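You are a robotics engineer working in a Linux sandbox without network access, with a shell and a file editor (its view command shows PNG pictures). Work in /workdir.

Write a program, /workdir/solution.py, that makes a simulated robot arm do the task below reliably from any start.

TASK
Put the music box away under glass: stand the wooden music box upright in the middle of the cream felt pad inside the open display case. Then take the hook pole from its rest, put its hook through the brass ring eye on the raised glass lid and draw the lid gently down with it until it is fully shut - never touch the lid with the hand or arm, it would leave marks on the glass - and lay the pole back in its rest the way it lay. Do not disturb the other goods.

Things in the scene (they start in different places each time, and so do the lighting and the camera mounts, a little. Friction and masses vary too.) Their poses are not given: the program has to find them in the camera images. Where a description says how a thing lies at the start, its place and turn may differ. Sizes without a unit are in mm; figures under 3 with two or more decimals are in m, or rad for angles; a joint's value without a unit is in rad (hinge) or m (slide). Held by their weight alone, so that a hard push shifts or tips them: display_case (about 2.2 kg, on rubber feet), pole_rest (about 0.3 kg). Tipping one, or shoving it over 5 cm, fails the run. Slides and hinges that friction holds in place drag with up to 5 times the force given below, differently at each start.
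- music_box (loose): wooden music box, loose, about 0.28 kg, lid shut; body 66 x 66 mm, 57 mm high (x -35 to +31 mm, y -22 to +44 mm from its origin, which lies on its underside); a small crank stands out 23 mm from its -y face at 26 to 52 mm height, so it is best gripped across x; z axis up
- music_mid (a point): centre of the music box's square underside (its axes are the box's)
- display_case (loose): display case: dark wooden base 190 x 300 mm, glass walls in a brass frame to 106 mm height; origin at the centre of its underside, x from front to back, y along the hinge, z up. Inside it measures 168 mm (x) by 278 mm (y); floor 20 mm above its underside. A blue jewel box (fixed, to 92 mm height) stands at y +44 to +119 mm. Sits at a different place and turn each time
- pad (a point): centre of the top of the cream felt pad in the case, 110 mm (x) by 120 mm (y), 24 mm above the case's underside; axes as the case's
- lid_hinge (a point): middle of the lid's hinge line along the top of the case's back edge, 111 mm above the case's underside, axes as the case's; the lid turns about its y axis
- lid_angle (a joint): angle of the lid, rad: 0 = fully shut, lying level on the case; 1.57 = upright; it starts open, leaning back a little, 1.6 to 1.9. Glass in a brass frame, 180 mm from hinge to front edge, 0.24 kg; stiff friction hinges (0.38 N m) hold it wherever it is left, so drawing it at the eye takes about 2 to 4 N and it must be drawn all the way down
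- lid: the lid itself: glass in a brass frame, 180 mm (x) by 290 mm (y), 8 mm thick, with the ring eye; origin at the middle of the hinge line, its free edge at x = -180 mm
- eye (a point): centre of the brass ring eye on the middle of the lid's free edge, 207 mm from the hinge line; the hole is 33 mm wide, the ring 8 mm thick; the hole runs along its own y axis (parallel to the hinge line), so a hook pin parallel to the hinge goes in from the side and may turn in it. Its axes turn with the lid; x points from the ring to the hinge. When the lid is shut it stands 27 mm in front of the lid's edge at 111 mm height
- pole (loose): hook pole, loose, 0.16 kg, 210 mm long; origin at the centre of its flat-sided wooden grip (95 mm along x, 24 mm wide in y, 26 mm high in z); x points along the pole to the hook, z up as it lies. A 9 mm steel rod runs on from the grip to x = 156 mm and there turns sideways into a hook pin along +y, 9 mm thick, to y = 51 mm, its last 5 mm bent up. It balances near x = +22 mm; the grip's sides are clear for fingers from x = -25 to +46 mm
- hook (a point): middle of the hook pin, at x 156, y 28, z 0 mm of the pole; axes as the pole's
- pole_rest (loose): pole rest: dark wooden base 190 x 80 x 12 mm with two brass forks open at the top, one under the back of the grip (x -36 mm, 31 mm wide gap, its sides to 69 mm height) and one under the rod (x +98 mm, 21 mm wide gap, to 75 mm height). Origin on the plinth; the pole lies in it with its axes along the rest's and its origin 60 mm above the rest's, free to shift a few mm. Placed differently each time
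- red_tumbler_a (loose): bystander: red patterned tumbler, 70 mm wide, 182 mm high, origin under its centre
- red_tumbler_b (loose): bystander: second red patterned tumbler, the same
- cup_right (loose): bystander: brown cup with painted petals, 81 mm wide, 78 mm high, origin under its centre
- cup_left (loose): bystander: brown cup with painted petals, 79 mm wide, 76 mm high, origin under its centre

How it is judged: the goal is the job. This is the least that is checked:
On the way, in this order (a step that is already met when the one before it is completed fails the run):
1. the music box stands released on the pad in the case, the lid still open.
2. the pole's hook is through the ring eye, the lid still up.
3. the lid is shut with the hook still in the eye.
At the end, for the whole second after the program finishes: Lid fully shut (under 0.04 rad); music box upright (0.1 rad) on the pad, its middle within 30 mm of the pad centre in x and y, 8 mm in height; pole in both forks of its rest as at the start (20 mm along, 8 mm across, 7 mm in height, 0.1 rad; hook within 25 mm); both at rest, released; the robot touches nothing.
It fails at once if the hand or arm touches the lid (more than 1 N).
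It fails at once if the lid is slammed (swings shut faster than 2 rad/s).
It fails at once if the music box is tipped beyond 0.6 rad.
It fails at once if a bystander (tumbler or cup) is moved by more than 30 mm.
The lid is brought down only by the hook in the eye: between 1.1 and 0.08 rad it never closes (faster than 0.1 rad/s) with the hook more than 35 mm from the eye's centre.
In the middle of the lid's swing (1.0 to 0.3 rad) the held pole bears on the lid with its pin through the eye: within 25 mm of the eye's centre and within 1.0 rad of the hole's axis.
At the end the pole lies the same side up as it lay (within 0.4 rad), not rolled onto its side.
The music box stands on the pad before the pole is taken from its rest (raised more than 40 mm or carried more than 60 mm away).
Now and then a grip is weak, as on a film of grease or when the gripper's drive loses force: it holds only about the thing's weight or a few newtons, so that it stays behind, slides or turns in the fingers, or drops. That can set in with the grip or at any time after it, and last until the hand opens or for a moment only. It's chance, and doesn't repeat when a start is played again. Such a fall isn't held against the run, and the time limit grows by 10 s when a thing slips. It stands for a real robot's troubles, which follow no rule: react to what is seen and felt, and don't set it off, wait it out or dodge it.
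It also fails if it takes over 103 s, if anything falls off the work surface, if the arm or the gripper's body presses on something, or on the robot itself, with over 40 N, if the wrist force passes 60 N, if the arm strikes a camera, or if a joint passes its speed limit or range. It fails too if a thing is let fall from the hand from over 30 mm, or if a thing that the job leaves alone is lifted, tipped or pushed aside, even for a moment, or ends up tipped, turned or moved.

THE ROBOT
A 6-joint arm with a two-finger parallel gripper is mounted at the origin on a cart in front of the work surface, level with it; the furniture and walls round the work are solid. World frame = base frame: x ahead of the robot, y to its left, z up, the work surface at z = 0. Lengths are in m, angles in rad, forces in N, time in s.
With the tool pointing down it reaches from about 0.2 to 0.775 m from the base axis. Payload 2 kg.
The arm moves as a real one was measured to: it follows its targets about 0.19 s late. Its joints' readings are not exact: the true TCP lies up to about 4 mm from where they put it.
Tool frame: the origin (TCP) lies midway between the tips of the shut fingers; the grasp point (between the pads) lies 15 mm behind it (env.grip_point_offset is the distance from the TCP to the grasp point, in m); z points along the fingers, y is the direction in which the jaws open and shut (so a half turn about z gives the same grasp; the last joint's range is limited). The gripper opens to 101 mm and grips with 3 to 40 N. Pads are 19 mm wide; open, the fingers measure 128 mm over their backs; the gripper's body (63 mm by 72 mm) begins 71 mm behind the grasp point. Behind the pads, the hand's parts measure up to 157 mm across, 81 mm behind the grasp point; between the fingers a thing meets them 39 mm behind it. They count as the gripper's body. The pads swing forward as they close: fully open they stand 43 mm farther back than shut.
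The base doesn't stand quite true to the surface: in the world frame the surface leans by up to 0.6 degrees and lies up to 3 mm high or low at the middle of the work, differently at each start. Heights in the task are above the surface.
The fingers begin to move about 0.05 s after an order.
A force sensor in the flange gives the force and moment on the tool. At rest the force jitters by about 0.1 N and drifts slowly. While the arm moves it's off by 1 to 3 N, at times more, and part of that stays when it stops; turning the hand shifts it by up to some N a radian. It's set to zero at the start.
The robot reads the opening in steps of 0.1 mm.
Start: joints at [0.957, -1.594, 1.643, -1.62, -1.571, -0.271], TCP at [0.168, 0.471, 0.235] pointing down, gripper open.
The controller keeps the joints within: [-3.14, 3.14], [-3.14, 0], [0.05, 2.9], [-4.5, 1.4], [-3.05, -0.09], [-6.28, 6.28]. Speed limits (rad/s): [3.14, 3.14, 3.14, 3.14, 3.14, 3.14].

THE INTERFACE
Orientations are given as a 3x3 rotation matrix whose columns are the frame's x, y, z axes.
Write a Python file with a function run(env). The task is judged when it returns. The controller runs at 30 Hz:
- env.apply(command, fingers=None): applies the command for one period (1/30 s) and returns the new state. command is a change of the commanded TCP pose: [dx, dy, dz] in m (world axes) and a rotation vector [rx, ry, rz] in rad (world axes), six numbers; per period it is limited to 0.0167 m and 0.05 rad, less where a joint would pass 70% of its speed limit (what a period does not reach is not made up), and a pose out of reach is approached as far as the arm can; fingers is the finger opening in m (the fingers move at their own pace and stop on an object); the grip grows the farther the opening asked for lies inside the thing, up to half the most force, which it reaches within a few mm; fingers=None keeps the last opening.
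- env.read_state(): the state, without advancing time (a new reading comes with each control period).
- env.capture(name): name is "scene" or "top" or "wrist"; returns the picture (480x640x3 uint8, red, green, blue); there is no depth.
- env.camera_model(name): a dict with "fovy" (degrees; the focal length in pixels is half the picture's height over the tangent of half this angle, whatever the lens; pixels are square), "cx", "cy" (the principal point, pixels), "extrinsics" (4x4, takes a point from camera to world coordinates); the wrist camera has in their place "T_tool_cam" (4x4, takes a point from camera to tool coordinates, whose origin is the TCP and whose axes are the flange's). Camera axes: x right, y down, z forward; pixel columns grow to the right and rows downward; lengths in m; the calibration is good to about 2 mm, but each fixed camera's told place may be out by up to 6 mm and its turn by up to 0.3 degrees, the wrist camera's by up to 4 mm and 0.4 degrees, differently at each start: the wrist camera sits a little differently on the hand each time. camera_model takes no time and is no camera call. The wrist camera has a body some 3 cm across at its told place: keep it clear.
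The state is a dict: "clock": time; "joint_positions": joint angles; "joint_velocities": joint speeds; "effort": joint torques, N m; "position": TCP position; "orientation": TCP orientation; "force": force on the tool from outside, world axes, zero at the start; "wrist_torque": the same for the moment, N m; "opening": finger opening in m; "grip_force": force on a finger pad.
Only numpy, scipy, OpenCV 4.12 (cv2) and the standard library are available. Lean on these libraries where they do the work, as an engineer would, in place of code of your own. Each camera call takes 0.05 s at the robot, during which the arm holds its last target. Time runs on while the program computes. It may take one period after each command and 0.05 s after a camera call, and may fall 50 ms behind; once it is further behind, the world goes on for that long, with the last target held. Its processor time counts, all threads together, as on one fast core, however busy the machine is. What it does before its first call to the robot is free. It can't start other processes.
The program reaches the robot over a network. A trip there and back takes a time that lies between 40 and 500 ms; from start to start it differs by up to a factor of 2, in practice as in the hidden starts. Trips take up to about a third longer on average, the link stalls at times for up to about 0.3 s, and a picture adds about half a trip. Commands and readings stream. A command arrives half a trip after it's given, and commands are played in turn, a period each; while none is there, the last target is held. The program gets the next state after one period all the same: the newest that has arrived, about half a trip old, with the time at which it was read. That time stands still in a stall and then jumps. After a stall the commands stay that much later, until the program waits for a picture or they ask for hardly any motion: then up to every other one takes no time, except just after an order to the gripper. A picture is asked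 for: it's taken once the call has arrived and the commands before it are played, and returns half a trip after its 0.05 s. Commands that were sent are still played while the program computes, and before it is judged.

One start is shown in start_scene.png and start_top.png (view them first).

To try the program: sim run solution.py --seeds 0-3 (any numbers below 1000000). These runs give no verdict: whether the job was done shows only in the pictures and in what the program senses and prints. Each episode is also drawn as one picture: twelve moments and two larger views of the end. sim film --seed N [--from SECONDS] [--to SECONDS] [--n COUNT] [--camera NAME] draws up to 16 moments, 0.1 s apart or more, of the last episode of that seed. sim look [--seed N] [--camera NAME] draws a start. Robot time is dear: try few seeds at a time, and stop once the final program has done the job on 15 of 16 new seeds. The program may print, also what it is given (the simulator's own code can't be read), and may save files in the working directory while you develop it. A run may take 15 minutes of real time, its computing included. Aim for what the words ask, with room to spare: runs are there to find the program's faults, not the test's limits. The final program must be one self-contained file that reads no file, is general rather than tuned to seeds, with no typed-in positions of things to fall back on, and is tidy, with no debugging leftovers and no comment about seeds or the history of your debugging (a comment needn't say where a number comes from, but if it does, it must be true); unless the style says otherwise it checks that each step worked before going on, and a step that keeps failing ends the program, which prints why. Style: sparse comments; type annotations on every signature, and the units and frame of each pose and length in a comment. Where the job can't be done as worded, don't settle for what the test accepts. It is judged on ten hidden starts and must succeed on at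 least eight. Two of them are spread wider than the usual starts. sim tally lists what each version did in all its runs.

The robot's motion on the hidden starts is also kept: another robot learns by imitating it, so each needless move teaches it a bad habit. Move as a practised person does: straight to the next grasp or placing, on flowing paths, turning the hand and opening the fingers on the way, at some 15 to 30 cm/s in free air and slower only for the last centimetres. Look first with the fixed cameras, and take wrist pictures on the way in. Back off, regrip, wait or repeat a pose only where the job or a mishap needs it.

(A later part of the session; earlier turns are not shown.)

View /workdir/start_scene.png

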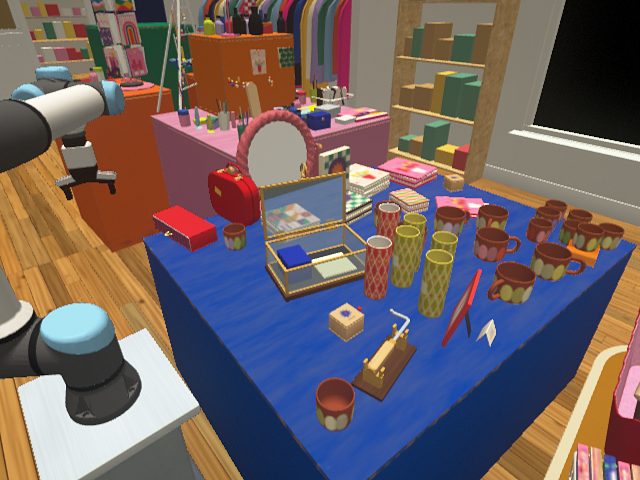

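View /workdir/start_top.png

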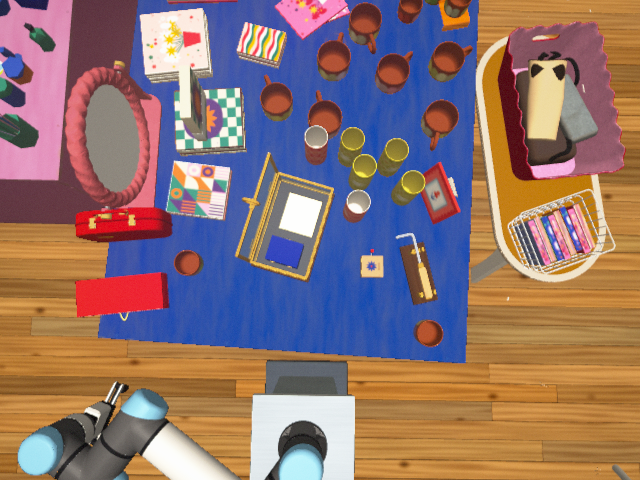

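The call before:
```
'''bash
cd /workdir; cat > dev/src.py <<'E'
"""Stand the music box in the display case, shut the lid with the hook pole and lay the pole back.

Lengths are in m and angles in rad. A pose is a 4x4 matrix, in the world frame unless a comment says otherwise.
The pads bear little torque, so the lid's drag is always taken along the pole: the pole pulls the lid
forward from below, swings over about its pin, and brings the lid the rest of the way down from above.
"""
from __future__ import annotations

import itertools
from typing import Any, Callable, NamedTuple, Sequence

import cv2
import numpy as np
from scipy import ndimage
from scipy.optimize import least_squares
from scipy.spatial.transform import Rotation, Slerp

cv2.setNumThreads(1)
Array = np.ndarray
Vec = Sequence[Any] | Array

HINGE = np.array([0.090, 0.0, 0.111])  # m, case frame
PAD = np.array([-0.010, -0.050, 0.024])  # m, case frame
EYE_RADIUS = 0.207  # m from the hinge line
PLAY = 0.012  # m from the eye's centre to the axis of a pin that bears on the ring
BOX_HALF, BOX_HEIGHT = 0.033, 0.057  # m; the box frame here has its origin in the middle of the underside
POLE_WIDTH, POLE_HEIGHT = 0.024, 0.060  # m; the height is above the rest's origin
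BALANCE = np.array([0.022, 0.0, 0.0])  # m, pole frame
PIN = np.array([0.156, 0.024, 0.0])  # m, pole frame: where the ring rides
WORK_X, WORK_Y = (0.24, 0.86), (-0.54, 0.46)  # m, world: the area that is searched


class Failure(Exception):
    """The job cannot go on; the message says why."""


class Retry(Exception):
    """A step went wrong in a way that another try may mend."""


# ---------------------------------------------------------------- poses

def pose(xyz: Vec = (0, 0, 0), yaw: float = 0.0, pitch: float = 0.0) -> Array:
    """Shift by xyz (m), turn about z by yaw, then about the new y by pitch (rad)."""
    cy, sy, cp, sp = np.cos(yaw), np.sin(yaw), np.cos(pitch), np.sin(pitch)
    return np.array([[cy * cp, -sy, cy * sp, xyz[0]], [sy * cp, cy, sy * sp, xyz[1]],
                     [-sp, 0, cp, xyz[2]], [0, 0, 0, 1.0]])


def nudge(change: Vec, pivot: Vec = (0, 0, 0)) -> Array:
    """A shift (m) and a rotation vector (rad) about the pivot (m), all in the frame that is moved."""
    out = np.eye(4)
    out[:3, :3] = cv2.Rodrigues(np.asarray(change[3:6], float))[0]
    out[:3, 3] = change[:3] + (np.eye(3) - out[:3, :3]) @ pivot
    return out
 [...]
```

```text
[0.555 0.169 1.427] 1.68 [ 0.478 -0.016  3.096] [ 0.503 -0.191  0.026] True time 0.67 0.05 (np.float64(-1.0), np.float64(-1.5707963267948966))
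[0.497 0.143 1.101] 1.84 [ 0.377 -0.179  1.677] [ 0.557 -0.32   0.02 ] True time 0.52 0.05 (np.float64(-1.0), np.float64(-1.5707963267948966))
[0.628 0.102 1.131] 1.77 [ 0.482 -0.027  1.753] [ 0.565 -0.313 -0.114] True time 0.46 0.05 (np.float64(-1.0), np.float64(-1.5707963267948966))
[0.476 0.163 1.307] 1.62 [ 0.541 -0.165  0.427] [ 0.541 -0.28   0.117] True time 0.47 0.06 (np.float64(1.0), np.float64(1.5707963267948966))
[0.506 0.185 1.119] 1.78 [ 0.456 -0.126 -3.042] [ 0.554 -0.235  0.183] True time 0.49 0.05 (np.float64(-1.0), np.float64(-1.5707963267948966))
[0.571 0.095 1.195] 1.6 [ 0.407 -0.163  0.881] [ 0.549 -0.232 -0.23 ] True time 0.49 0.05 (np.float64(1.0), np.float64(1.5707963267948966))
[0.541 0.128 1.232] 1.89 [ 0.42  -0.105  1.734] [ 0.524 -0.197  0.094] True time 0.46 0.05 (np.float64(-1.0), np.float64(-1.5707963267948966))
[0.542 0.102 1.185] 1.68 [ 0.471 -0.181 -0.249] [ 0.508 -0.405  0.153] True time 0.47 0.04 (np.float64(1.0), np.float64(1.5707963267948966))
[0.502 0.185 1.367] 1.81 [ 0.46  -0.007 -2.036] [ 0.6   -0.277 -0.238] True time 0.50 0.04 (np.float64(-1.0), np.float64(-1.5707963267948966))
[0.528 0.117 1.375] 1.86 [ 0.543 -0.181 -1.25 ] [ 0.538 -0.311 -0.196] True time 0.42 0.05 (np.float64(1.0), np.float64(1.5707963267948966))
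[0.481 0.017 1.109] 1.64 [ 0.351 -0.243  2.465] [ 0.515 -0.23   0.224] True time 0.45 0.05 (np.float64(-1.0), np.float64(-1.5707963267948966))
[0.494 0.1   1.147] 1.75 [ 0.395 -0.169 -3.006] [ 0.487 -0.313 -0.041] True time 0.46 0.04 (np.float64(-1.0), np.float64(-1.5707963267948966))
[0.573 0.119 1.191] 1.62 [ 0.447 -0.026  0.477] [ 0.575 -0.346  0.205] True time 0.43 0.05 (np.float64(1.0), np.float64(1.5707963267948966))
[0.642 0.088 1.162] 1.7 [ 0.471 -0.05  -1.776] [ 0.533 -0.327  0.193] True time 0.38 0.05 (np.float64(1.0), np.float64(1.5707963267948966))
[0.486 0.205 1.406] 1.79 [0.503 0.004 1.491] [ 0.497 -0.355 -0.013] True time 0.52 0.05 (np.float64(-1.0), np.float64(-1.5707963267948966))
[0.505 0.09  1.116] 1.76 [ 0.403 -0.183 -2.339] [ 0.511 -0.291 -0.02 ] True time 0.49 0.05 (np.float64(-1.0), np.float64(-1.5707963267948966))
```

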